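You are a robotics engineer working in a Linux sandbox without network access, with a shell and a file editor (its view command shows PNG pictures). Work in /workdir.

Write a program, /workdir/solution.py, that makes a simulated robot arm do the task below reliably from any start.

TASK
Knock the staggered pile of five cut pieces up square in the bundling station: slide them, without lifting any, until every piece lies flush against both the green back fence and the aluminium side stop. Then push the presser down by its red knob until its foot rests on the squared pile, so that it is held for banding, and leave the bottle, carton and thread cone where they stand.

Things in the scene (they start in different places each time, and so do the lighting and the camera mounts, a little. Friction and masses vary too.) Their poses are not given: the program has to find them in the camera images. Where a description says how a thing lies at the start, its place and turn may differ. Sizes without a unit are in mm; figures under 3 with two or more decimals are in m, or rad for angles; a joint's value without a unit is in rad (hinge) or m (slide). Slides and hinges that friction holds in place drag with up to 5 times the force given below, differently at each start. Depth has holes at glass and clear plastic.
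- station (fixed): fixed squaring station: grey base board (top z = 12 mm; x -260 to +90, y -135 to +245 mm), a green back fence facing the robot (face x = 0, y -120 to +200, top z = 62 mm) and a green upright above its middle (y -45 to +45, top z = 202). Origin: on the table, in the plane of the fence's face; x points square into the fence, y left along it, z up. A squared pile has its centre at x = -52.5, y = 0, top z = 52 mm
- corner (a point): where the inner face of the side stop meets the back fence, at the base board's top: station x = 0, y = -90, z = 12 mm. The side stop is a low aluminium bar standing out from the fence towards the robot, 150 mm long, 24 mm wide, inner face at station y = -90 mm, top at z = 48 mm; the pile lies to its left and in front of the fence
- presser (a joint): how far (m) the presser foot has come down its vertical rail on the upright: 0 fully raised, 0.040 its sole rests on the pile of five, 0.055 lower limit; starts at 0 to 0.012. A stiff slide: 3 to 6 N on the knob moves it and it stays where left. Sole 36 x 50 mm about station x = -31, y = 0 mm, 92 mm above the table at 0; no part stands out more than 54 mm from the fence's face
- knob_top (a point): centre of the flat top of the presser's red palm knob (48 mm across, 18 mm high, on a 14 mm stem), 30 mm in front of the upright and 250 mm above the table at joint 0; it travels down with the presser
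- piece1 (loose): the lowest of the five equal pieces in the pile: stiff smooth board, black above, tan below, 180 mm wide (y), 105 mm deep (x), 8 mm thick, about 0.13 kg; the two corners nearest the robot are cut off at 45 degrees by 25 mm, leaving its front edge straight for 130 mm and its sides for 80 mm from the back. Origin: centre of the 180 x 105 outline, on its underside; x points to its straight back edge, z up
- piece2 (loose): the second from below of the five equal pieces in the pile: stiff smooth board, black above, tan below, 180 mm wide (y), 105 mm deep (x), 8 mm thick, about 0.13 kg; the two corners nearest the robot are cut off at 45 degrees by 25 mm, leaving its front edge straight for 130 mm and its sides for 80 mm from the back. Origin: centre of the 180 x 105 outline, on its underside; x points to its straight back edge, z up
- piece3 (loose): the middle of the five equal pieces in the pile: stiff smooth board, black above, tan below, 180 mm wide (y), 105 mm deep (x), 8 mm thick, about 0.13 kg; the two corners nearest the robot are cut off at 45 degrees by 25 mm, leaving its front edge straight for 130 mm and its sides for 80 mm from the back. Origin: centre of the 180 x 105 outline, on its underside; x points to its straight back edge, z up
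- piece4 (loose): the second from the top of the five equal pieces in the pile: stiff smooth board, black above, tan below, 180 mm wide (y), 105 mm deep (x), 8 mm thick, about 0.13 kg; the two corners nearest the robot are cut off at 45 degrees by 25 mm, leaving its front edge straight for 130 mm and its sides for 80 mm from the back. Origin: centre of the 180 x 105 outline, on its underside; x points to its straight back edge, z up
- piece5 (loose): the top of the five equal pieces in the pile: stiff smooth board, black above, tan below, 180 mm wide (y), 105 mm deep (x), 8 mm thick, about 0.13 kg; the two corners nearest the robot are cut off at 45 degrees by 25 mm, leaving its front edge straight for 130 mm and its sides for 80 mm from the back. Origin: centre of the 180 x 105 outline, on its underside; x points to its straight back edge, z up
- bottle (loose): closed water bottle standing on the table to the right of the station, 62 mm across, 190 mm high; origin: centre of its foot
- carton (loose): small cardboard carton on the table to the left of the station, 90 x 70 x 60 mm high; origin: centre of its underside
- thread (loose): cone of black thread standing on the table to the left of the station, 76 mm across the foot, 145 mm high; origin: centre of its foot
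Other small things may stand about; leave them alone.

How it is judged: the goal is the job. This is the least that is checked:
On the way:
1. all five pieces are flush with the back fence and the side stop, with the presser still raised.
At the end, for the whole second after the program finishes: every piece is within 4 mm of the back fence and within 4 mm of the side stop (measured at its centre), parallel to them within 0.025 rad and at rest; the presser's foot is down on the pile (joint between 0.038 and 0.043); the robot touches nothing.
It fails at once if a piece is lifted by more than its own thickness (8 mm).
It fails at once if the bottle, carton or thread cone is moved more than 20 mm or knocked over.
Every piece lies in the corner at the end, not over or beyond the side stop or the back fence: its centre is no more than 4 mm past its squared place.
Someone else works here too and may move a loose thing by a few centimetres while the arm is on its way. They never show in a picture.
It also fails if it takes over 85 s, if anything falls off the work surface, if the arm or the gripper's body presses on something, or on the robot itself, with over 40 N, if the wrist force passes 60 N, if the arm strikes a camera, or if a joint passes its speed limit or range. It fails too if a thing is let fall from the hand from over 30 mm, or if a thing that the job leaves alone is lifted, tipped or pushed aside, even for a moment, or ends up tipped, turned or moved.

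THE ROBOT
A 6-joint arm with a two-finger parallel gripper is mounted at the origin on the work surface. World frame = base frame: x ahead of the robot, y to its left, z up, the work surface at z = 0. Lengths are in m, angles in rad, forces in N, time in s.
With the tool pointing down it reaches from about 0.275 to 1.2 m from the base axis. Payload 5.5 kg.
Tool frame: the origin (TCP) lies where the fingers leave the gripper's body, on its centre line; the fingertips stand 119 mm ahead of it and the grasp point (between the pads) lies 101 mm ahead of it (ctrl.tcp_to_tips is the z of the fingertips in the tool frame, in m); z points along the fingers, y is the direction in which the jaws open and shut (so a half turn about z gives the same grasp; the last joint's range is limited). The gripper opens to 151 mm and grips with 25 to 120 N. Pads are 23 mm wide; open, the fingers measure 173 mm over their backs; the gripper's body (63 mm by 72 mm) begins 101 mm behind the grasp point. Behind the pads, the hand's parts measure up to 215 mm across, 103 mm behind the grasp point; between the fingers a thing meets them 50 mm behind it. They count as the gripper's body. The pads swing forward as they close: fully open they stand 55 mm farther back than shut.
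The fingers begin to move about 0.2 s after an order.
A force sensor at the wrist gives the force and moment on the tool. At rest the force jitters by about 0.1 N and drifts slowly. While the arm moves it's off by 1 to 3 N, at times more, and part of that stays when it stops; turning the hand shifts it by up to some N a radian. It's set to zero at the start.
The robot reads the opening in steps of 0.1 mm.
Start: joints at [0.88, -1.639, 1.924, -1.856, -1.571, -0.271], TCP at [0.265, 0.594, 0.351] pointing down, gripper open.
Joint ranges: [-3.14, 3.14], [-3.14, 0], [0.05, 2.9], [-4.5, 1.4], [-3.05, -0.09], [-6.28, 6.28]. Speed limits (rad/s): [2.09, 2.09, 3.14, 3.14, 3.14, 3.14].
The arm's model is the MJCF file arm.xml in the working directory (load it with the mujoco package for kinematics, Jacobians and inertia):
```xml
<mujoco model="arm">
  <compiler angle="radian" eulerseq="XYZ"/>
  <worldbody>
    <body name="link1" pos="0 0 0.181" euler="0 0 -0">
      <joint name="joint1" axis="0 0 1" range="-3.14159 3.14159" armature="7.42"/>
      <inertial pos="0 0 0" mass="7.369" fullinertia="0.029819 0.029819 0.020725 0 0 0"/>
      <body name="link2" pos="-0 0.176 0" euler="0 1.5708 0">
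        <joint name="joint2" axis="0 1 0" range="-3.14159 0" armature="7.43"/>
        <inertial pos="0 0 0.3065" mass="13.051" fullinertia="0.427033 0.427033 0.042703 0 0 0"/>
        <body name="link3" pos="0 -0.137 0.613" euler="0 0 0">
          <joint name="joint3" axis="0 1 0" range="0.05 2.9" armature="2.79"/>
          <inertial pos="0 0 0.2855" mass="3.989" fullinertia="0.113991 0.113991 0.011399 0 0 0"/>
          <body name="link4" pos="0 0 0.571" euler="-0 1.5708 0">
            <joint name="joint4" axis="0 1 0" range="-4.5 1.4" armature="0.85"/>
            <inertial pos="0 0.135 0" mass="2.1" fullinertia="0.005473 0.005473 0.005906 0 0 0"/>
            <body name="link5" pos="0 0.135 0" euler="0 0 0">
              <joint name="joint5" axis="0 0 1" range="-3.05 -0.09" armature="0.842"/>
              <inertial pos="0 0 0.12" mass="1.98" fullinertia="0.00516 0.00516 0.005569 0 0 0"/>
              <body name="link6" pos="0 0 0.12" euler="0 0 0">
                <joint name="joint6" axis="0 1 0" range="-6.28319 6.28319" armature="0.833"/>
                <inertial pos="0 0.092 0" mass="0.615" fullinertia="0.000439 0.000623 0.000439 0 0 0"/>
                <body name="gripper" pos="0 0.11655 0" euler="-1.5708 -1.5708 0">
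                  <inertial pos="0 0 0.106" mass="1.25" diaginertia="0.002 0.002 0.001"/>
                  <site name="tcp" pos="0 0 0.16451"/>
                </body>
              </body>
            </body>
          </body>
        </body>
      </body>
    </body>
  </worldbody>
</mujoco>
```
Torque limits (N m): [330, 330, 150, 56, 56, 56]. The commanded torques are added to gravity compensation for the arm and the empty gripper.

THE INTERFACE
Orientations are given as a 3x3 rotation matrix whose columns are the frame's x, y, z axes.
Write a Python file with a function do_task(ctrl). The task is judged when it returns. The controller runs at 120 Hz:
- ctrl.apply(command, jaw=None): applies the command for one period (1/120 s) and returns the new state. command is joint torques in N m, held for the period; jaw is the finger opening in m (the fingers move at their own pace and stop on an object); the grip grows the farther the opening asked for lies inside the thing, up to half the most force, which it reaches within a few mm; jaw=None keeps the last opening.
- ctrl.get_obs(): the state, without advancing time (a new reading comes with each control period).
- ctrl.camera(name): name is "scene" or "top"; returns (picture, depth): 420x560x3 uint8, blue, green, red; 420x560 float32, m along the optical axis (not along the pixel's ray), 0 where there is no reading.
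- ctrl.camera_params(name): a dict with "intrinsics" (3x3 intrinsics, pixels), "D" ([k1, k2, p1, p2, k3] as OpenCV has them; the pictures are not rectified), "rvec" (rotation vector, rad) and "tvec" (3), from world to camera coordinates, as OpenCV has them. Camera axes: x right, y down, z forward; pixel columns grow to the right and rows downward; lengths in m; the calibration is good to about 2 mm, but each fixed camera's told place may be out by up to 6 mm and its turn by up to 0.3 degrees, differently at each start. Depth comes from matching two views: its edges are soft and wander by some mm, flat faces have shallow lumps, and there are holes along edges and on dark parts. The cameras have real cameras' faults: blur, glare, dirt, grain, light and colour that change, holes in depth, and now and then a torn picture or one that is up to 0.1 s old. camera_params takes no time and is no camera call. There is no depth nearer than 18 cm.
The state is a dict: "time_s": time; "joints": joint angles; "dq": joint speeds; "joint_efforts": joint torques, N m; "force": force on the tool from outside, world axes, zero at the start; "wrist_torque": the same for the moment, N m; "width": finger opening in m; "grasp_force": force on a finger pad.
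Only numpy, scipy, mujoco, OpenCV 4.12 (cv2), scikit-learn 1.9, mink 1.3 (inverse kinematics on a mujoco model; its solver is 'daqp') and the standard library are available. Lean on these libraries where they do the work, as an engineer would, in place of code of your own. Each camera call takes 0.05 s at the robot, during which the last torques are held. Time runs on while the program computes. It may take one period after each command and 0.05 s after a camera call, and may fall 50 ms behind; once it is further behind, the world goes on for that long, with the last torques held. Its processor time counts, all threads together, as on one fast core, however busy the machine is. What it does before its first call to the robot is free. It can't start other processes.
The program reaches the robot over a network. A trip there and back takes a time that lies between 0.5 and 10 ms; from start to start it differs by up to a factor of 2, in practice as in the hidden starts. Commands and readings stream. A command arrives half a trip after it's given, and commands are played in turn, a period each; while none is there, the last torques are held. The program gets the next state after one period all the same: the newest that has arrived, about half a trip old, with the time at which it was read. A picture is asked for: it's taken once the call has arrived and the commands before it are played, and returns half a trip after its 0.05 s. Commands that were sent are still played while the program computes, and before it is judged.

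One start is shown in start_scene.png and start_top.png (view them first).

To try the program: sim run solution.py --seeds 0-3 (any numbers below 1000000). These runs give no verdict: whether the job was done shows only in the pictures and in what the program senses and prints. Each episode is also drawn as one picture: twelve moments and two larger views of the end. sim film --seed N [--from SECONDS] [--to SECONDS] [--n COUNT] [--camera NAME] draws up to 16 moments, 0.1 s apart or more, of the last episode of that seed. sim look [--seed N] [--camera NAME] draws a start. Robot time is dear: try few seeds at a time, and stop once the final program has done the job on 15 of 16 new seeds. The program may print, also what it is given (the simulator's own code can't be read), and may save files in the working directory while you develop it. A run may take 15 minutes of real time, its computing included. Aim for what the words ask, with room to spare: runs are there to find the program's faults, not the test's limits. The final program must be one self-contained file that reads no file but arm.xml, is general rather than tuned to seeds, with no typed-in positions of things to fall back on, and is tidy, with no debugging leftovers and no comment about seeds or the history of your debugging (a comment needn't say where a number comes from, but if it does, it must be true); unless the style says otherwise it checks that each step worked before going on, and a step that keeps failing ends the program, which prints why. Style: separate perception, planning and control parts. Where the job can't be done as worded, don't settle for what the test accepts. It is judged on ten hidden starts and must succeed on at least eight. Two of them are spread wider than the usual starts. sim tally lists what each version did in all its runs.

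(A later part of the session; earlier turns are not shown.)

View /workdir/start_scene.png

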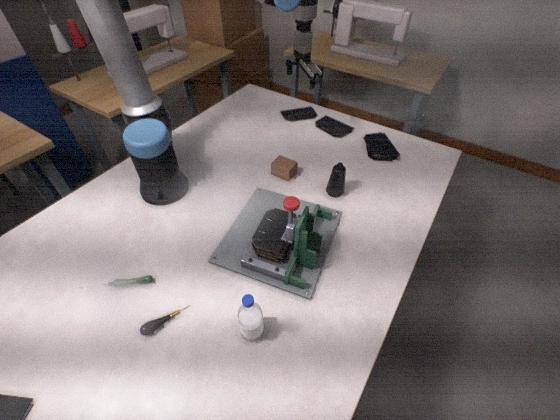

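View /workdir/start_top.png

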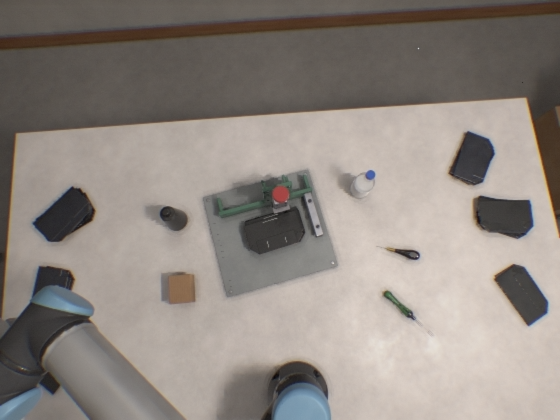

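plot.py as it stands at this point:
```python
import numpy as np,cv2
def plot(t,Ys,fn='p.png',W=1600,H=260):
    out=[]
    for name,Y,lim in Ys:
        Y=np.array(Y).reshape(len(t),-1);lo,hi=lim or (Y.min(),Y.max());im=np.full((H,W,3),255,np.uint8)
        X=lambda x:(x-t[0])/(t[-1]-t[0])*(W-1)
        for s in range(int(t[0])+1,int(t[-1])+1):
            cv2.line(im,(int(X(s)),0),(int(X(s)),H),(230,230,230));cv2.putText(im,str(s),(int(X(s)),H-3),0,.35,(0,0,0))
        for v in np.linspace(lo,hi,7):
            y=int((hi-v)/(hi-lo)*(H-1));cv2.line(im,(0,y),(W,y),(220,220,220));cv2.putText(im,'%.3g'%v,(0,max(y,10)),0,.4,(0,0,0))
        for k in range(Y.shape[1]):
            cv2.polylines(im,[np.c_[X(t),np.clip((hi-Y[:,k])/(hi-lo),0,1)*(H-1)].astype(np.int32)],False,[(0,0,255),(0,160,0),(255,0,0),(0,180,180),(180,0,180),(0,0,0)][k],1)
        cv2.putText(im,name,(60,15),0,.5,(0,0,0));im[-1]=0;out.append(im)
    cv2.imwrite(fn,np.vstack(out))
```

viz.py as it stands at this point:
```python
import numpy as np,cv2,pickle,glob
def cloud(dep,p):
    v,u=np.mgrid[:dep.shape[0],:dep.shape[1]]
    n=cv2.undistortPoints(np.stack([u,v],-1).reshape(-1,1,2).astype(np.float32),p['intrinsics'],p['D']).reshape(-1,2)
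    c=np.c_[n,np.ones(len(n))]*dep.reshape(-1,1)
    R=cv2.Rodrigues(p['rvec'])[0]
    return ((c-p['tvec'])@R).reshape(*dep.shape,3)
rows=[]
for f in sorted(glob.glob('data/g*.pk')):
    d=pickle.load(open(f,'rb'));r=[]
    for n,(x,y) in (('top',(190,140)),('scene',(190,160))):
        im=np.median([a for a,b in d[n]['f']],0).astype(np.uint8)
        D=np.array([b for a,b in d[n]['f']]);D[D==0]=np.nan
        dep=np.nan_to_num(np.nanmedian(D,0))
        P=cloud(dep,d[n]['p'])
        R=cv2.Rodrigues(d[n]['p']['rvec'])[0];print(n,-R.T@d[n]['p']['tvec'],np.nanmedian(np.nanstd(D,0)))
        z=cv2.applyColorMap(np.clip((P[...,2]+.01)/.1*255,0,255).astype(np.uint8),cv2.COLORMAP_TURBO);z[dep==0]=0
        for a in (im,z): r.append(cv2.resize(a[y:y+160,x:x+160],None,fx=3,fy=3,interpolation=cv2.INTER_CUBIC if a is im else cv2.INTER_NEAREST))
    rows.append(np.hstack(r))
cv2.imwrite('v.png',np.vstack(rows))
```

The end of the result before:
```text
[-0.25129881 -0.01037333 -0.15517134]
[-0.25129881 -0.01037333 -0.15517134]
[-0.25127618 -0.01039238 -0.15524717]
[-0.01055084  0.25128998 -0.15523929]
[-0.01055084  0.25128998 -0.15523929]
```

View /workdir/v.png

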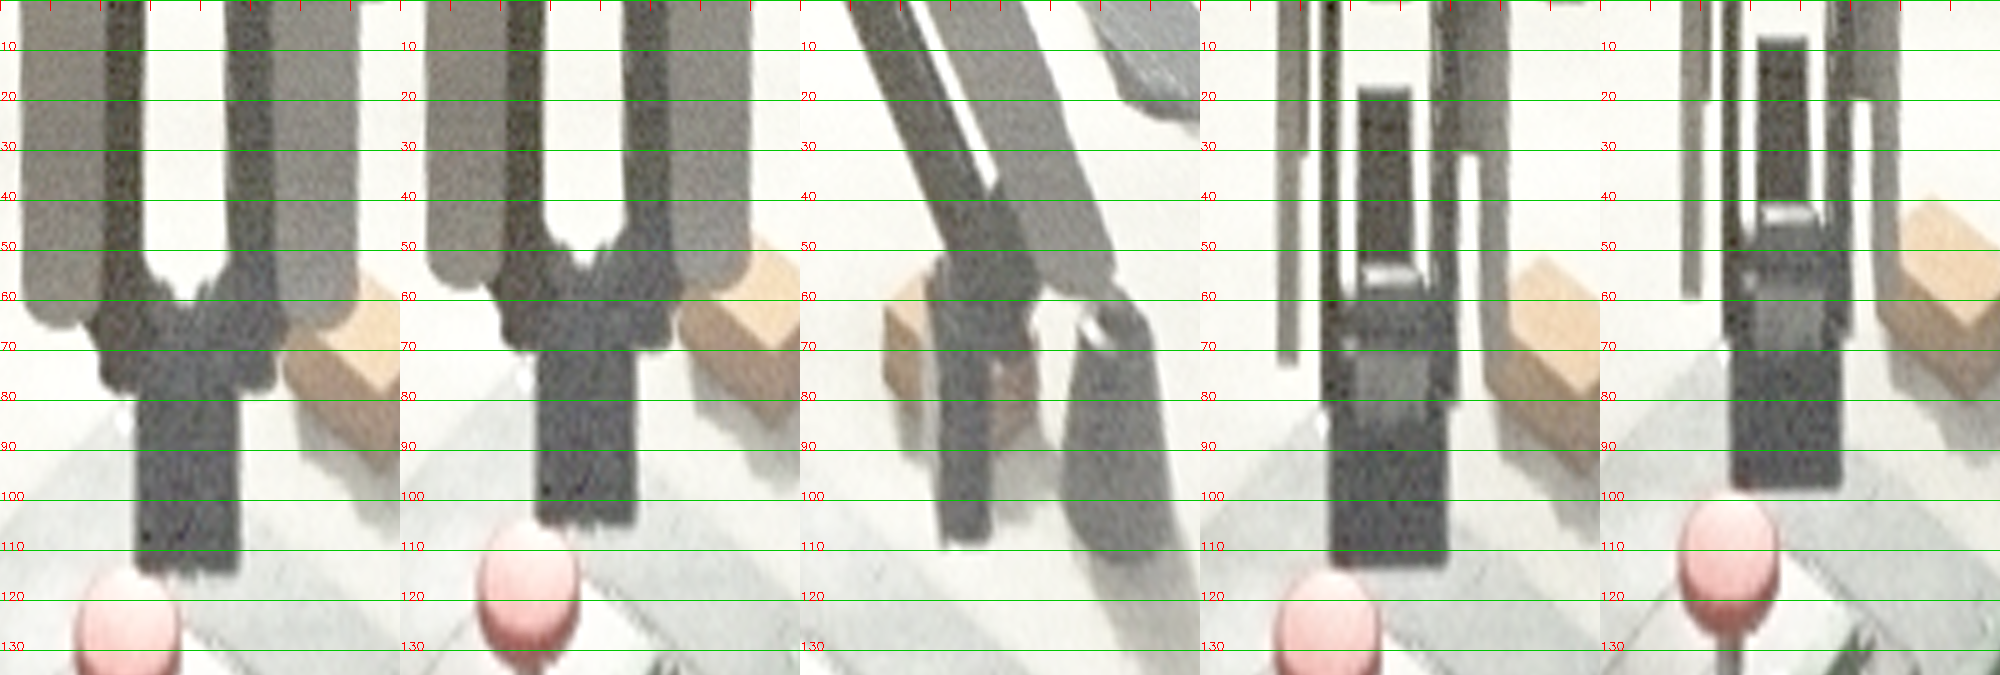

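```bash
cd /workdir; cat > head.py <<'E'
"""Square a pile of five cut pieces in the bundling station and clamp it with the presser.

The pile is pushed with the flat sides of the finger pads, by turns against the back fence
and the side stop, until both pushes end where they ended before. The cameras then confirm
that it is square, and the shut fingertips push the presser down.

Parts: perception (depth pictures -> station and pile), planning (station and pile -> hand
poses), control (hand poses and forces -> joint torques) and the task that ties them together.
Units are m, rad, N and s. A planar pose is (x, y, yaw).
"""
from dataclasses import dataclass

import cv2
import mink
import mujoco
import numpy as np
from scipy.optimize import least_squares

# Station and pile, in the station's frame. A box is (lowest corner, highest corner).
BOARD_TOP = 0.012
PILE_TOP = 0.052
FENCE_TOP = 0.062
STOP_FACE = -0.090
BOARD = ((-0.260, -0.135, 0.0), (0.090, 0.245, BOARD_TOP))
FENCE = ((0.0, -0.120, 0.0), (0.012, 0.200, FENCE_TOP))
SIDE_STOP = ((-0.150, -0.114, 0.0), (0.0, STOP_FACE, 0.048))
PIECE_DEPTH = 0.105
PIECE_WIDTH = 0.180
PIECE_CHAMFER = 0.025
SQUARED = np.array([-PIECE_DEPTH / 2, 0.0, 0.0])
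KNOB_XY = np.array([-0.030, 0.0])
KNOB_RAISED = 0.250
PRESSER_STROKE = 0.040


class StepFailed(Exception):
    """A step did not have the effect it should have had."""


def rot_z(yaw):
    c, s = np.cos(yaw), np.sin(yaw)
    return np.array([[c, -s, 0.0], [s, c, 0.0], [0.0, 0.0, 1.0]])


def from_frame(pose, points):
    """Points given in the frame at the planar pose, expressed in that frame's parent."""
    return np.asarray(points) @ rot_z(pose[2]).T + [pose[0], pose[1], 0.0]


def to_frame(pose, points):
    """The inverse of from_frame."""
    return (np.asarray(points) - [pose[0], pose[1], 0.0]) @ rot_z(pose[2])


E
cat > perc.py <<'E'
# ------------------------------------------------------------------------------ perception

def box_solid(box):
    """A convex solid is (normals, offsets): the points with normals @ p <= offsets."""
    return np.vstack([np.eye(3), -np.eye(3)]), np.r_[box[1], np.negative(box[0])]


def pile_solid(pose):
    """A neat pile at the planar pose."""
    dx, dy = PIECE_DEPTH / 2, PIECE_WIDTH / 2
    normals, offsets = box_solid(((-dx, -dy, 0.0), (dx, dy, PILE_TOP)))
    normals = np.vstack([normals, [-1, 1, 0], [-1, -1, 0]]) @ rot_z(pose[2]).T
    offsets = np.r_[offsets, [dx + dy - PIECE_CHAMFER] * 2]
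    return normals, offsets + normals[:, :2] @ pose[:2]


STATION_SOLIDS = [box_solid(box) for box in (BOARD, FENCE, SIDE_STOP)]


def render_heights(eye, rays, solids):
    """The height at which each ray from the eye first meets a solid or the table."""
    flat = rays.reshape(-1, 3).T
    reach = -eye[2] / flat[2]
    for normals, offsets in solids:
        slope = normals @ flat
        crossing = (offsets - normals @ eye)[:, None] / np.where(slope == 0, 1e-12, slope)
        enter = np.where(slope < 0, crossing, -np.inf).max(axis=0)
        leave = np.where(slope >= 0, crossing, np.inf).min(axis=0)
        reach = np.where(enter < leave, np.minimum(reach, enter), reach)
    return (eye[2] + reach * flat[2]).reshape(rays.shape[:2])


def grow(mask, pixels):
    return cv2.dilate(mask.astype(np.uint8), np.ones((2 * pixels + 1,) * 2, np.uint8)) > 0


def fit_pose(render, heights, usable, start):
    """The planar pose for which render(pose) best matches the measured heights."""
    steps = np.array([0.002, 0.002, 0.015])
    measured = cv2.GaussianBlur(np.nan_to_num(heights), (0, 0), 0.8)[usable]

    def residual(pose):
        error = cv2.GaussianBlur(render(pose), (0, 0), 1.2)[usable] - measured
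        return error - np.median(error)

    def jacobian(pose):
        return np.column_stack([(residual(pose + d) - residual(pose - d)) / (2 * d.sum())
                                for d in np.diag(steps)])

    return least_squares(residual, start, jacobian, x_scale=steps, loss="soft_l1",
                         f_scale=0.004, max_nfev=8, ftol=1e-3, gtol=None).x


class Camera:
    """A fixed depth camera. It keeps its own estimate of the station's pose, so that the
    errors of its mount cancel in whatever it measures relative to the station."""

    def __init__(self, params, depths):
        rows, cols = np.indices(depths[0].shape)
        pixels = np.dstack([cols, rows]).reshape(-1, 1, 2).astype(np.float32)
        plane = cv2.undistortPoints(pixels, params["intrinsics"], params["D"])
        rotation = cv2.Rodrigues(np.asarray(params["rvec"], float))[0]
        self.eye = -rotation.T @ params["tvec"]
        self.rays = np.dstack([plane.reshape(*rows.shape, 2), np.ones(rows.shape)]) @ rotation
        self.window = np.s_[:, :]
        self.station = None
        self._level(self.points(depths))

    def points(self, depths):
        """World points in the window, from the median of several pictures; NaN in holes."""
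        stack = np.array([depth[self.window] for depth in depths])
        count = (stack > 0).sum(axis=0)
        ordered = np.sort(np.where(stack > 0, stack, np.nan), axis=0)
        middle = np.take_along_axis(ordered, np.array([(count - 1) // 2, count // 2]), axis=0)
        return self.eye + self.rays[self.window] * middle.mean(axis=0)[..., None]

    def _level(self, points):
        """Correct the camera's tilt and height so that the table comes out at z = 0."""
        points = points[::3, ::3].reshape(-1, 3)
        points = points[(abs(points[:, 2]) < 0.03) & (np.hypot(*points[:, :2].T) < 1.0)]
        if len(points) < 500:
            raise StepFailed("a camera does not see the table")
        basis = np.c_[points[:, :2] - self.eye[:2], np.ones(len(points))]
        a, b, height = least_squares(lambda w: basis @ w - points[:, 2], np.zeros(3),
                                     lambda w: basis, loss="cauchy", f_scale=0.003).x
        self.rays = self.rays @ cv2.Rodrigues(np.array([-b, a, 0.0]))[0].T
        self.eye = self.eye - [0.0, 0.0, height]

    def lock_on_station(self, rough_pose, depths):
        """Narrow the window to the station and refine its pose on board, fence and side stop."""
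        ground = to_frame(rough_pose, self.eye - self.rays * self.eye[2] / self.rays[..., 2:])
        around = np.all((ground[..., :2] > np.add(BOARD[0][:2], -0.04))
                        & (ground[..., :2] < np.add(BOARD[1][:2], 0.04)), axis=-1)
        if not around.any():
            raise StepFailed("a camera does not see the station")
        col, row, width, height = cv2.boundingRect(around.astype(np.uint8))
        self.window = np.s_[row:row + height, col:col + width]
        rays, points = self.rays[self.window], self.points(depths)
        local = to_frame(rough_pose, points)
        unmodelled = ~(local[..., 2] < FENCE_TOP + 0.012) | pile_mask(local)
        usable = around[self.window] & ~grow(unmodelled, 3)

        def render(pose):
            return render_heights(to_frame(pose, self.eye), rays @ rot_z(pose[2]), STATION_SOLIDS)

        self.station = fit_pose(render, points[..., 2], usable, rough_pose)

    def station_points(self, depths):
        return to_frame(self.station, self.points(depths))

    def station_heights(self, solids):
        """What the camera would see of the station with the given solids in it."""
        return render_heights(to_frame(self.station, self.eye),
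                              self.rays[self.window] @ rot_z(self.station[2]),
                              STATION_SOLIDS + solids)


def find_station(points):
    """The station's rough pose: try every turn about everything that is as high as the knob."""
    cell, size = 0.005, 520
    points = points[np.all(abs(points[:, :2]) < cell * (size / 2 - 1), axis=1)]
    points = points[points[:, 2] < KNOB_RAISED + 0.05]

    def cells(xy):
        return tuple(np.clip(np.round(xy.T / cell + size / 2).astype(int), 0, size - 1))

    height_map = np.full((size, size), -1.0)
    np.maximum.at(height_map, cells(points[:, :2]), points[:, 2])

    samples = []
    for low, high in (FENCE, SIDE_STOP):
        along = int(np.argmax(np.subtract(high, low)))
        line = np.tile(np.add(low, high) / 2, (40, 1))
        line[:, along], line[:, 2] = np.linspace(low[along], high[along], 40), high[2]
        samples.append(line)
    samples.append(np.linspace((-0.24, -0.12, BOARD_TOP), (-0.24, 0.23, BOARD_TOP), 40))
    samples = np.vstack(samples)

    knob_high = grow(abs(height_map - (KNOB_RAISED - 0.006)) < 0.016, 1)
    _, _, stats, centres = cv2.connectedComponentsWithStats(knob_high.astype(np.uint8))
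    best_score, best_pose = 0.0, None
    for centre in centres[1:][stats[1:, cv2.CC_STAT_AREA] > 30]:
        knob = (centre[::-1] - size / 2) * cell
        for yaw in np.radians(np.arange(-90, 91)):
            pose = np.r_[knob - rot_z(yaw)[:2, :2] @ KNOB_XY, yaw]
            error = height_map[cells(from_frame(pose, samples)[:, :2])] - samples[:, 2]
            score = np.mean(np.exp(-(error / 0.012) ** 2))
            if score > best_score:
                best_score, best_pose = score, pose
    if best_score < 0.5:
        raise StepFailed(f"the station is not in the pictures (best match {best_score:.2f})")
    return best_pose


def pile_mask(local):
    """Pixels of the largest raised patch on the board, given points in the station's frame."""
    x, y, z = np.moveaxis(local, -1, 0)
    past_stop = (y > STOP_FACE + 0.008) | (x < SIDE_STOP[0][0] - 0.015)
    raised = ((x > BOARD[0][0]) & (x < -0.008) & (y > BOARD[0][1]) & (y < BOARD[1][1]) & past_stop
              & (z > BOARD_TOP + 0.007) & ~grow(z > FENCE_TOP + 0.010, 2))
    raised = cv2.morphologyEx(raised.astype(np.uint8), cv2.MORPH_OPEN, np.ones((3, 3), np.uint8))
    count, labels, stats, _ = cv2.connectedComponentsWithStats(raised)
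    if count < 2:
        return np.zeros(z.shape, bool)
    return labels == 1 + np.argmax(stats[1:, cv2.CC_STAT_AREA])


@dataclass
class PileExtent:
    """How far the pile reaches in the station's frame: least x, least y and greatest y."""
    front: float
    right: float
    left: float


def measure_extent(views):
    """The pile's extent, from station-frame point pictures, which may each show only a part."""
    points = np.vstack([local[pile_mask(local)] for local in views])
    if np.count_nonzero(points[:, 2] > PILE_TOP - 0.010) < 150:
        raise StepFailed("the pile is not in the pictures")
    front = np.percentile(points[:, 0], 0.5)
    right, left = np.percentile(points[:, 1], [0.5, 99.5])
    return PileExtent(front, right, max(left, right + PIECE_WIDTH))


def measure_squareness(camera, local):
    """The pile's (x, y, yaw) less the squared pose, and the count of pixels that stick out."""
    heights = local[..., 2]
    hidden = grow(~(heights < FENCE_TOP + 0.012), 3)
    squared = camera.station_heights([pile_solid(SQUARED)])
    outline = squared - camera.station_heights([]) > 0.001
    usable = grow(outline, 6) & ~hidden
    if np.count_nonzero(outline & usable) < 0.4 * np.count_nonzero(outline):
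        raise StepFailed("the pile is hidden from the camera")
    pose = fit_pose(lambda pose: camera.station_heights([pile_solid(pose)]),
                    heights, usable, SQUARED)
    stray = pile_mask(local) & ~grow(outline, 2) & (heights > squared + 0.006)
    return pose - SQUARED, np.count_nonzero(stray)


E
cat head.py perc.py > P.py; cat > a3.py <<'E'
from P import *
import P,pickle,glob,time
np.set_printoptions(precision=4,suppress=True)
rows=[]
for f in sorted(glob.glob('data/g*.pk')):
    d=pickle.load(open(f,'rb'));t=time.process_time()
    D={n:[b for a,b in d[n]['f']] for n in ('top','scene')}
    C={n:Camera(d[n]['p'],D[n]) for n in D};t1=time.process_time()
    r=find_station(C['top'].points(D['top']).reshape(-1,3));t2=time.process_time()
    for n in C: C[n].lock_on_station(r,D[n])
    t3=time.process_time()
    print(r,[c.station for c in C.values()],np.diff([t,t1,t2,t3]))
    V=[C[n].station_points(D[n]) for n in C];print(measure_extent(V[:1]),measure_extent(V[1:]))
    row=[]
    for c,v in zip(C.values(),V):
        e=np.nan_to_num(v[...,2]-cv2.GaussianBlur(c.station_heights([]),(0,0),.9))
        row.append(cv2.resize(cv2.applyColorMap(np.clip(128+e*128/.025,0,255).astype(np.uint8),cv2.COLORMAP_TURBO),(480,480),interpolation=0))
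    rows.append(np.vstack(row))
cv2.imwrite('v.png',np.hstack(rows))
E
OMP_NUM_THREADS=1 python3 a3.py
```

View /workdir/v.png

```text
[ 0.6331 -0.0648  0.0873] [array([ 0.6292, -0.0672,  0.0303]), array([ 0.6274, -0.0653,  0.0349])] [0.1225 0.0518 0.2   ]
PileExtent(front=np.float64(-0.17728515226868147), right=np.float64(-0.05632316222542233), left=np.float64(0.14805139766584077)) PileExtent(front=np.float64(-0.19436947045248348), right=np.float64(-0.05642295468499046), left=np.float64(0.13483430519644496))
[ 0.6619 -0.007  -0.1571] [array([ 0.662 , -0.0068, -0.1661]), array([ 0.6592, -0.0047, -0.1647])] [0.1114 0.0486 0.179 ]
PileExtent(front=np.float64(-0.15458831469940407), right=np.float64(-0.0354795104530274), left=np.float64(0.15153530838375992)) PileExtent(front=np.float64(-0.1718960264030395), right=np.float64(-0.036176423604353615), left=np.float64(0.14382357639564639))
[ 0.6476 -0.0841 -0.1745] [array([ 0.6448, -0.0834, -0.1926]), array([ 0.641 , -0.0873, -0.1942])] [0.1051 0.0462 0.2082]
PileExtent(front=np.float64(-0.15098388890580938), right=np.float64(-0.043094928979231756), left=np.float64(0.16123249905876863)) PileExtent(front=np.float64(-0.17084503370878928), right=np.float64(-0.0387123475221986), left=np.float64(0.1412876524778014))
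[0.6128 0.137  0.192 ] [array([0.6109, 0.1364, 0.1812]), array([0.618 , 0.1271, 0.1796])] [0.1123 0.0501 0.1713]
PileExtent(front=np.float64(-0.16660578989745803), right=np.float64(-0.058272793046480205), left=np.float64(0.1406979064690378)) PileExtent(front=np.float64(-0.17687026181643295), right=np.float64(-0.05987314819417841), left=np.float64(0.15168130518418013))
```

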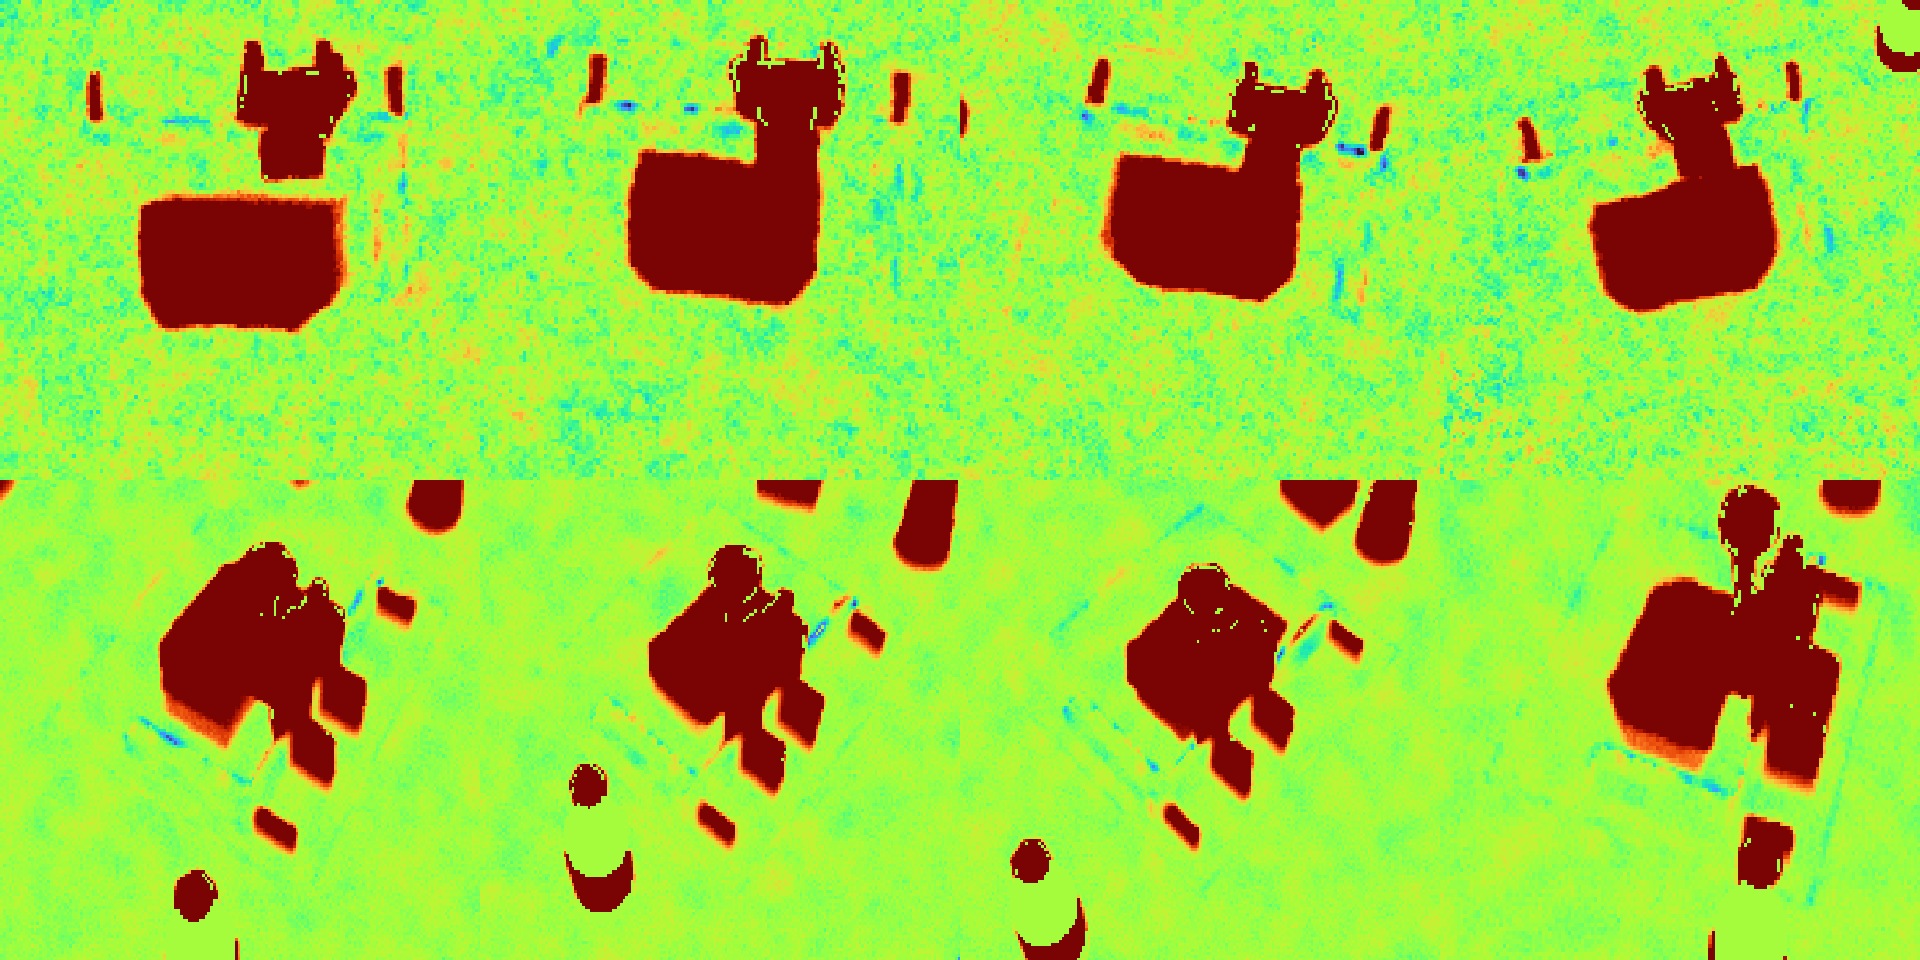

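```bash
cd /workdir; python3 - <<'E'
s=open('perc.py').read()
a=s.index("        rays, points = self.rays[self.window], self.points(depths)"); b=s.index("    def station_points")
s=s[:a]+'''        rays, points = self.rays[self.window], self.points(depths)

        def render(pose):
            return render_heights(to_frame(pose, self.eye), rays @ rot_z(pose[2]), STATION_SOLIDS)

        self.station = rough_pose
        for _ in range(2):
            local = to_frame(self.station, points)
            braces = (local[..., 0] > 0.040) & (local[..., 2] > BOARD_TOP + 0.015)
            unmodelled = ~(local[..., 2] < FENCE_TOP + 0.012) | braces | pile_mask(local)
            usable = around[self.window] & ~grow(unmodelled, 3)
            self.station = fit_pose(render, points[..., 2], usable, self.station)

'''+s[b:]
a=s.index("@dataclass\nclass PileExtent"); b=s.index("def measure_squareness")
s=s[:a]+'''@dataclass
class PileExtent:
    """Where the pile is in the station's frame: its least x, its middle y and its greatest y."""
    front: float
    middle: float
    left: float


def measure_extent(views):
    """The pile's extent, from station-frame point pictures, which may each show only a part."""
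    points = np.vstack([local[pile_mask(local)] for local in views])
    upper = points[points[:, 2] > (BOARD_TOP + PILE_TOP) / 2]
    if len(upper) < 150:
        raise StepFailed("the pile is not in the pictures")
    right, left = np.percentile(upper[:, 1], [0.5, 99.5])
    left = max(left, right + PIECE_WIDTH)
    return PileExtent(front=np.percentile(points[:, 0], 0.5), middle=(right + left) / 2,
                      left=max(left, np.percentile(points[:, 1], 99.5)))


'''+s[b:]
s=s.rstrip()+'''


class Vision:
    """Both cameras, locked on the station. grab(name, count) returns depth pictures."""

    def __init__(self, grab, camera_params):
        self.grab = grab
        depths = {name: grab(name, 7) for name in ("top", "scene")}
        self.cameras = {name: Camera(camera_params(name), depths[name]) for name in depths}
        rough = find_station(self.cameras["top"].points(depths["top"]).reshape(-1, 3))
        for name, camera in self.cameras.items():
            camera.lock_on_station(rough, depths[name])
        top, scene = (camera.station for camera in self.cameras.values())
        if np.any(abs(top - scene) > [0.025, 0.025, 0.03]):
            raise StepFailed(f"the cameras disagree about the station: {top} and {scene}")
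        self.station = (top + scene) / 2

    def _view(self, name, count):
        return self.cameras[name].station_points(self.grab(name, count))

    def pile_extent(self):
        return measure_extent([self._view(name, 3) for name in self.cameras])

    def squareness(self, name):
        return measure_squareness(self.cameras[name], self._view(name, 7))


'''
open('perc.py','w').write(s)
E
cat > rest.py <<'E'
# -------------------------------------------------------------------------------- planning

PAD_HALF_WIDTH = 0.0115
FINGER_LINK = 0.080      # the pads swing back on links of this length as the jaws open
TIP_CLEARANCE = 0.004    # over the board: the pads' sides then span all five pieces
HOVER_Z = 0.080          # fingertip height that clears pile, side stop and fence
TRAVEL_Z = 0.290         # fingertip height that clears the knob and everything on the table


@dataclass
class HandPose:
    """The downward hand: fingertip centre, heading of the tool's x axis and jaw opening."""
    tip: np.ndarray
    yaw: float
    jaw: float

    def at_height(self, z):
        return HandPose(np.r_[self.tip[:2], z], self.yaw, self.jaw)

    def shifted(self, offset):
        return HandPose(self.tip + offset, self.yaw, self.jaw)


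@dataclass
class Stroke:
    """A straight push: where it starts (hovering), its direction and its expected length."""
    start: HandPose
    direction: np.ndarray
    length: float


class Planner:
    """Hand poses in the world, for a station whose pose the pushes refine."""

    def __init__(self, station):
        self.station = np.array(station)

    def _hand(self, x, y, z, yaw, jaw):
        return HandPose(from_frame(self.station, (x, y, z)), self.station[2] + yaw, jaw)

    def _direction(self, x, y):
        return rot_z(self.station[2]) @ (x, y, 0.0)

    def front_stroke(self, pile, margin):
        """Two spread fingers on the straight front edge, towards the back fence."""
        x = max(pile.front - margin - PAD_HALF_WIDTH, BOARD[0][0] + 0.005)
        return Stroke(self._hand(x, pile.middle, HOVER_Z, 0.0, 0.060), self._direction(1, 0),
                      -PIECE_DEPTH - PAD_HALF_WIDTH - x)

    def side_stroke(self, pile, margin):
        """Fingers astride the centre of mass on the left edge, towards the side stop."""
        y = min(pile.left + margin + PAD_HALF_WIDTH, BOARD[1][1] - 0.005)
        return Stroke(self._hand(-0.051, y, HOVER_Z, np.pi / 2, 0.022), self._direction(0, -1),
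                      y - PIECE_WIDTH / 2 - PAD_HALF_WIDTH)

    def correct(self, stroke, length):
        """Move the station estimate so that the stroke ends where the hand was stopped."""
        self.station[:2] += stroke.direction[:2] * (length - stroke.length)

    def corner_waypoint(self):
        """Between the two strokes, keeping the hand away from the presser."""
        return self._hand(-0.150, 0.140, HOVER_Z, np.pi / 4, 0.040)

    def lookout(self):
        """Swung to the left of the station, where the arm hides nothing from the cameras."""
        bearing = np.arctan2(self.station[1], self.station[0]) + 0.85
        return HandPose(np.array([0.55 * np.cos(bearing), 0.55 * np.sin(bearing), TRAVEL_Z]),
                        self.station[2] + np.pi / 4, 0.0)

    def over_knob(self):
        return self._hand(*KNOB_XY, TRAVEL_Z, 0.0, 0.0)


# --------------------------------------------------------------------------------- control

DT = 1 / 120
DOWN = np.array([0.0, 0.0, -1.0])
KP, KD, KI = 500.0, 38.0, 2500.0   # joint servo gains per unit of inertia
ADMITTANCE = 0.0025                # m/s per N of force still wanted
BUMP_FORCE = 25.0


class Arm:
    """Joint-torque servo that follows a downward hand pose, freely or up to a contact force."""

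    def __init__(self, ctrl):
        self.ctrl = ctrl
        self.model = mujoco.MjModel.from_xml_path("arm.xml")
        self.data = mujoco.MjData(self.model)
        self.ik = mink.Configuration(self.model)
        self.ik_task = mink.FrameTask("tcp", "site", position_cost=1.0, orientation_cost=1.0)
        self.ik_limits = [mink.ConfigurationLimit(self.model)]
        self.inertia = np.zeros((6, 6))
        self.integral = np.zeros(6)
        self.speed = np.zeros(6)
        self.steady_torque = np.zeros(6)
        self.force = np.zeros(3)
        self.force_zero = np.zeros(3)
        self.tip_reach = ctrl.tcp_to_tips
        self._read(ctrl.get_obs())
        self.ik.update(self.obs["joints"])
        x_axis = self.data.site("tcp").xmat[::3]
        self.target = HandPose(self.tip(), np.arctan2(x_axis[1], x_axis[0]), self.obs["width"])

    def _read(self, obs):
        self.obs = obs
        self.force += 0.4 * (obs["force"] - self.force)
        self.data.qpos[:], self.data.qvel[:] = obs["joints"], obs["dq"]
        mujoco.mj_forward(self.model, self.data)

    def _reach(self, jaw):
        """From the TCP to the fingertips at a jaw opening."""
        return self.tip_reach - FINGER_LINK + np.sqrt(FINGER_LINK ** 2 - (jaw / 2) ** 2)

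    def time(self):
        return self.obs["time_s"]

    def tip(self):
        tcp = self.data.site("tcp")
        return tcp.xpos + tcp.xmat[2::3] * self._reach(self.obs["width"])

    def contact(self):
        return self.force - self.force_zero

    def _servo(self, target):
        """One control period towards the target."""
        self.target = target
        rotation = mink.SO3.from_matrix(rot_z(target.yaw) @ np.diag([1.0, -1.0, -1.0]))
        tcp = target.tip - DOWN * self._reach(target.jaw)
        self.ik_task.set_target(mink.SE3.from_rotation_and_translation(rotation, tcp))
        previous = self.ik.q
        speed = mink.solve_ik(self.ik, [self.ik_task], DT, "daqp", 1e-9, limits=self.ik_limits)
        self.ik.integrate_inplace(speed, DT)
        acceleration = np.clip((speed - self.speed) / DT, -8.0, 8.0)
        self.speed = speed

        error = previous - self.obs["joints"]
        self.integral += error * DT
        mujoco.mj_fullM(self.model, self.data, self.inertia)
        torque = self.inertia @ (acceleration + KP * error + KD * (speed - self.obs["dq"])
                                 + KI * self.integral)
        self.steady_torque += 0.05 * (torque - self.steady_torque)
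        self._read(self.ctrl.apply(torque, target.jaw))

    def hold(self, seconds):
        for _ in range(round(seconds / DT)):
            self._servo(self.target)

    def tare(self):
        self.hold(0.15)
        self.force_zero = self.force.copy()

    def grab(self, camera, count):
        """Depth pictures. A smoothed torque is left on the joints, as it is held meanwhile."""
        depths = []
        for _ in range(count):
            self.hold(0.05)
            self._read(self.ctrl.apply(self.steady_torque))
            depths.append(self.ctrl.camera(camera)[1])
        return depths

    def move(self, goal, speed=0.35, guarded=True):
        """A straight minimum-jerk move that gives up if the hand bumps into something."""
        start = self.target
        distance = np.linalg.norm(goal.tip - start.tip)
        seconds = max(0.25, distance / speed, 2.2 * np.sqrt(distance),
                      abs(goal.yaw - start.yaw) / 1.1, abs(goal.jaw - start.jaw) / 0.12)
        count = round(seconds / DT)
        force_before = self.force.copy()
        for u in np.arange(1, count + 1) / count:
            s = u ** 3 * (10 - 15 * u + 6 * u * u)
            self._servo(HandPose(start.tip + s * (goal.tip - start.tip),
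                                 start.yaw + s * (goal.yaw - start.yaw),
                                 start.jaw + s * (goal.jaw - start.jaw)))
            if guarded and np.linalg.norm(self.force - force_before) > BUMP_FORCE:
                self.move(start, speed=0.1, guarded=False)
                raise StepFailed("the hand bumped into something")

    def push(self, direction, force, limit, fast=0.0, dwell=0.25, slow_speed=0.014):
        """Advance until the hand has stood against the force for the dwell, or has gone the
        limit. The first `fast` metres are taken faster. Returns whether the hand was stopped."""
        origin, speed, pressed = self.tip(), 0.0, 0.0
        deadline = self.time() + 3.0 + limit / slow_speed
        while self.time() < deadline:
            gone = (self.tip() - origin) @ direction
            resistance = -self.contact() @ direction
            if gone > limit:
                return False
            if np.linalg.norm(self.contact() + resistance * direction) > BUMP_FORCE:
                break
            cruise = np.clip(slow_speed + 4.0 * (fast - gone), slow_speed, 0.045)
            speed = min(speed + 0.3 * DT, cruise, ADMITTANCE * (force - resistance))
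            self._servo(self.target.shifted(direction * speed * DT))
            pressed = pressed + DT if resistance > 0.85 * force else 0.0
            if pressed > dwell:
                return True
        self.move(self.target.shifted(origin - self.target.tip), speed=0.1, guarded=False)
        raise StepFailed("the hand jammed during a push")


# ------------------------------------------------------------------------------------ task

TOUCH_FORCE = 6.0
SQUARING_FORCE = 16.0
SEATING_FORCE = 10.0     # on the knob, over and above the slide's drag
PRESS_FORCE_LIMIT = 45.0
REPEATABILITY = 0.0012   # two pushes that end this close together have found the same stop
LAST_ROUND_S = 52.0      # a later round of pushes would leave no time for the presser


class Job:
    def __init__(self, ctrl):
        self.arm = Arm(ctrl)
        self.vision = self.attempt("finding the station",
                                   lambda: Vision(self.arm.grab, ctrl.camera_params))
        self.planner = Planner(self.vision.station)
        self.board_z = None      # the board's top as the fingertips felt it

    def attempt(self, what, step, tries=3):
        for _ in range(tries):
            try:
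                return step()
            except StepFailed as failure:
                print(f"{self.arm.time():5.1f} s  {what}: {failure}")
        raise StepFailed(f"{what} failed {tries} times")

    def travel(self, goal):
        """Up, across and down."""
        self.arm.move(self.arm.target.at_height(TRAVEL_Z))
        self.arm.move(goal.at_height(TRAVEL_Z))
        self.arm.move(goal)

    def set_down(self):
        """From hovering, lower the fingertips to just over the board."""
        arm = self.arm
        hover = arm.target
        arm.move(hover.at_height(PILE_TOP + 0.008))
        arm.tare()
        floor = BOARD_TOP if self.board_z is None else self.board_z
        drop = arm.tip()[2] - floor
        if self.board_z is None:
            touched = arm.push(DOWN, TOUCH_FORCE, drop + 0.005, fast=drop - 0.008, dwell=0.1)
            clear = touched and arm.tip()[2] < floor + 0.005
            if clear:
                self.board_z = arm.tip()[2]
        else:
            clear = not arm.push(DOWN, TOUCH_FORCE, drop - TIP_CLEARANCE - 0.002, fast=drop, dwell=0)
        if not clear:
            height = arm.tip()[2]
            arm.move(hover, guarded=False)
            raise StepFailed(f"the fingertips did not come down on the board (z = {height:.3f})")
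        arm.move(hover.at_height(self.board_z + TIP_CLEARANCE))

    def knock(self, plan_stroke, margin):
        """Push the pile home with one stroke. Returns how far beyond the planned end it went."""
        arm = self.arm
        margins = iter(margin + np.array([0.0, 0.025, 0.050]))

        def try_stroke():
            arm.hold(0.15)
            stroke = plan_stroke(self.vision.pile_extent(), next(margins))
            arm.move(stroke.start)
            self.set_down()
            arm.tare()
            stopped = arm.push(stroke.direction, SQUARING_FORCE, stroke.length + 0.020,
                               fast=stroke.length - 0.012)
            length = (arm.tip() - stroke.start.tip) @ stroke.direction
            arm.move(arm.target.shifted(-0.025 * stroke.direction), guarded=False)
            arm.move(arm.target.at_height(HOVER_Z))
            if not stopped or length < stroke.length - 0.020:
                raise StepFailed(f"it ended {1e3 * (length - stroke.length):+.0f} mm from its mark")
            self.planner.correct(stroke, length)
            return length - stroke.length

        return self.attempt("pushing the pile", try_stroke)

    def square_pile(self):
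        """Push from the front and from the side by turns until neither push gains any more."""
        arm, planner = self.arm, self.planner
        pile = self.attempt("finding the pile", self.vision.pile_extent)
        margin = 0.035
        self.travel(planner.front_stroke(pile, margin).start)
        while True:
            to_fence = self.knock(planner.front_stroke, margin)
            arm.move(planner.corner_waypoint())
            arm.move(planner.side_stroke(pile, margin).start)
            to_stop = self.knock(planner.side_stroke, margin)
            print(f"{arm.time():5.1f} s  pushes ended {1e3 * to_fence:+.1f} mm (fence) and "
                  f"{1e3 * to_stop:+.1f} mm (side stop) from their marks")
            if margin < 0.035 and max(abs(to_fence), abs(to_stop)) < REPEATABILITY:
                return
            if arm.time() > LAST_ROUND_S:
                return
            pile, margin = PileExtent(-PIECE_DEPTH, 0.0, PIECE_WIDTH / 2), 0.018
            arm.move(planner.corner_waypoint())
            arm.move(planner.front_stroke(pile, margin).start)

    def check_square(self, camera, tolerance, stray_limit):
        self.arm.hold(0.2)
        error, stray = self.vision.squareness(camera)
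        report = (f"the {camera} camera sees the pile {1e3 * error[0]:+.1f}, {1e3 * error[1]:+.1f} mm"
                  f" and {error[2]:+.3f} rad from square, {stray} pixels sticking out")
        if np.any(abs(error) > tolerance) or stray > stray_limit:
            raise StepFailed(report)
        print(f"{self.arm.time():5.1f} s  {report}")

    def square_and_confirm(self):
        if self.arm.time() > LAST_ROUND_S:
            raise StepFailed("there is no time left to square the pile")
        self.square_pile()
        self.travel(self.planner.lookout())
        self.check_square("top", (0.004, 0.004, 0.03), 12)
        self.travel(self.planner.over_knob())
        self.check_square("scene", (0.008, 0.008, 0.08), 60)

    def press(self):
        """Push the knob down until the foot stops, and check that it stopped on the pile."""
        arm = self.arm
        above = self.planner.over_knob()
        raised_z = KNOB_RAISED + self.board_z - BOARD_TOP
        arm.move(above.at_height(raised_z + 0.008))
        arm.tare()
        nearly_down = arm.tip()[2] - (raised_z - PRESSER_STROKE + 0.005)
        stuck = arm.push(DOWN, PRESS_FORCE_LIMIT, nearly_down)
        drag = arm.contact()[2]
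        seated = not stuck and arm.push(DOWN, min(drag + SEATING_FORCE, PRESS_FORCE_LIMIT), 0.009)
        stroke = raised_z - arm.tip()[2]
        arm.move(above, guarded=False)
        report = f"the presser went down {1e3 * stroke:.1f} mm against a drag of {drag:.0f} N"
        if not seated or abs(stroke - PRESSER_STROKE) > 0.003:
            raise StepFailed(report)
        print(f"{arm.time():5.1f} s  {report}")

    def run(self):
        self.attempt("squaring the pile", self.square_and_confirm)
        self.attempt("pressing", self.press, tries=2)
        self.arm.hold(0.4)


def do_task(ctrl):
    try:
        Job(ctrl).run()
    except StepFailed as failure:
        print(f"Gave up: {failure}")
E
cat > devtail.py <<'E'

# ---- dev instrumentation
import pickle, time as _t
LOG=[];FR=[]
_s=Arm._servo
def _servo(self,t):
    _s(self,t); LOG.append(np.r_[self.time(),t.tip,self.tip(),self.contact(),self.obs['width'],t.yaw])
Arm._servo=_servo
_g=Arm.grab
def _grab(self,c,n):
    r=_g(self,c,n);FR.append((self.time(),c,np.array(r).astype(np.float32)));return r
Arm.grab=_grab
def probe(job):
    arm,pl=job.arm,job.planner
    for nm,(x,y,yaw,d,exp) in dict(fence=(-.04,.125,0,(1,0),-PAD_HALF_WIDTH),stop=(-.135,-.055,np.pi/2,(0,-1),-.09+PAD_HALF_WIDTH)).items():
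        h=pl._hand(x,y,.032 if nm=='fence' else .02,yaw,0.);job.travel(h);arm.tare();D=pl._direction(*d)
        arm.push(D,SQUARING_FORCE,.05,fast=.012);p=to_frame(pl.station,arm.tip())
        print('PROBE',nm,'gap mm',round(1e3*((p[0]-exp) if nm=='fence' else (exp-p[1])),2))
        arm.move(h,guarded=False)
    arm.move(h.at_height(TRAVEL_Z))
def do_task(ctrl):
    job=None
    try:
        job=Job(ctrl);print('station',job.vision.station,[c.station for c in job.vision.cameras.values()]);job.run();print('board',job.board_z,'station',job.planner.station)
        if PROBE: probe(job)
    except StepFailed as f: print('Gave up',f)
    finally:
        pickle.dump((np.array(LOG),FR,job and job.planner.station,{n:ctrl.camera_params(n) for n in('top','scene')}),open('/workdir/data/r%.4f.pk'%job.vision.station[0],'wb'))
E
cat > build.sh <<'E'
cat head.py perc.py rest.py > solution.py; (cat solution.py; echo "PROBE=${1:-0}"; cat devtail.py) > dev.py
E
sh build.sh 1; sim run dev.py --seeds 0 --film
```

```text
seed 0: ran (63.43 s, 0.48 s of it while the program computed)
  peaks (forces smoothed over 0.04 s; joint_speed as a share of its limit): {'wrist_N': 10.84, 'joint_speed': 0.74}
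  printed:
    station [ 0.64278398 -0.08513685 -0.19160671] [array([ 0.64474953, -0.08332299, -0.19090863]), array([ 0.64081842, -0.08695072, -0.19230479])]
     14.5 s  pushing the pile: the hand jammed during a push
     23.4 s  pushing the pile: the hand jammed during a push
     32.3 s  pushing the pile: the hand jammed during a push
     32.3 s  squaring the pile: pushing the pile failed 3 times
     44.3 s  pushing the pile: the hand jammed during a push
     53.2 s  pushing the pile: the hand jammed during a push
     62.1 s  pushing the pile: the hand jammed during a push
     62.1 s  squaring the pile: pushing the pile failed 3 times
     62.1 s  squaring the pile: there is no time left to square the pile
    Gave up squaring the pile failed 3 times
seed 0 drawn, picture: /workdir/pics/film_6_0.png
1 run
```

```bash
cd /workdir; cat > a4.py <<'E'
import pickle,sys,glob,os,numpy as np
from plot import plot
from solution import *
f=sys.argv[3] if len(sys.argv)>3 else max(glob.glob('data/r*.pk'),key=os.path.getmtime)
L,FR,st,_=pickle.load(open(f,'rb'));L=L[(L[:,0]>float(sys.argv[1]))&(L[:,0]<float(sys.argv[2]))]
R=rot_z(st[2]);P=to_frame(st,L[:,4:7])*1e3
plot(L[:,0],[('xy',P[:,:2],(-240,240)),('z',P[:,2],(0,90)),('e',1e3*(L[:,4:7]-L[:,1:4])@R,(-3,3)),('F',L[:,7:10]@R,(-24,24)),('w',L[:,10],None)])
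E
python3 a4.py 0 20
```

View /workdir/p.png

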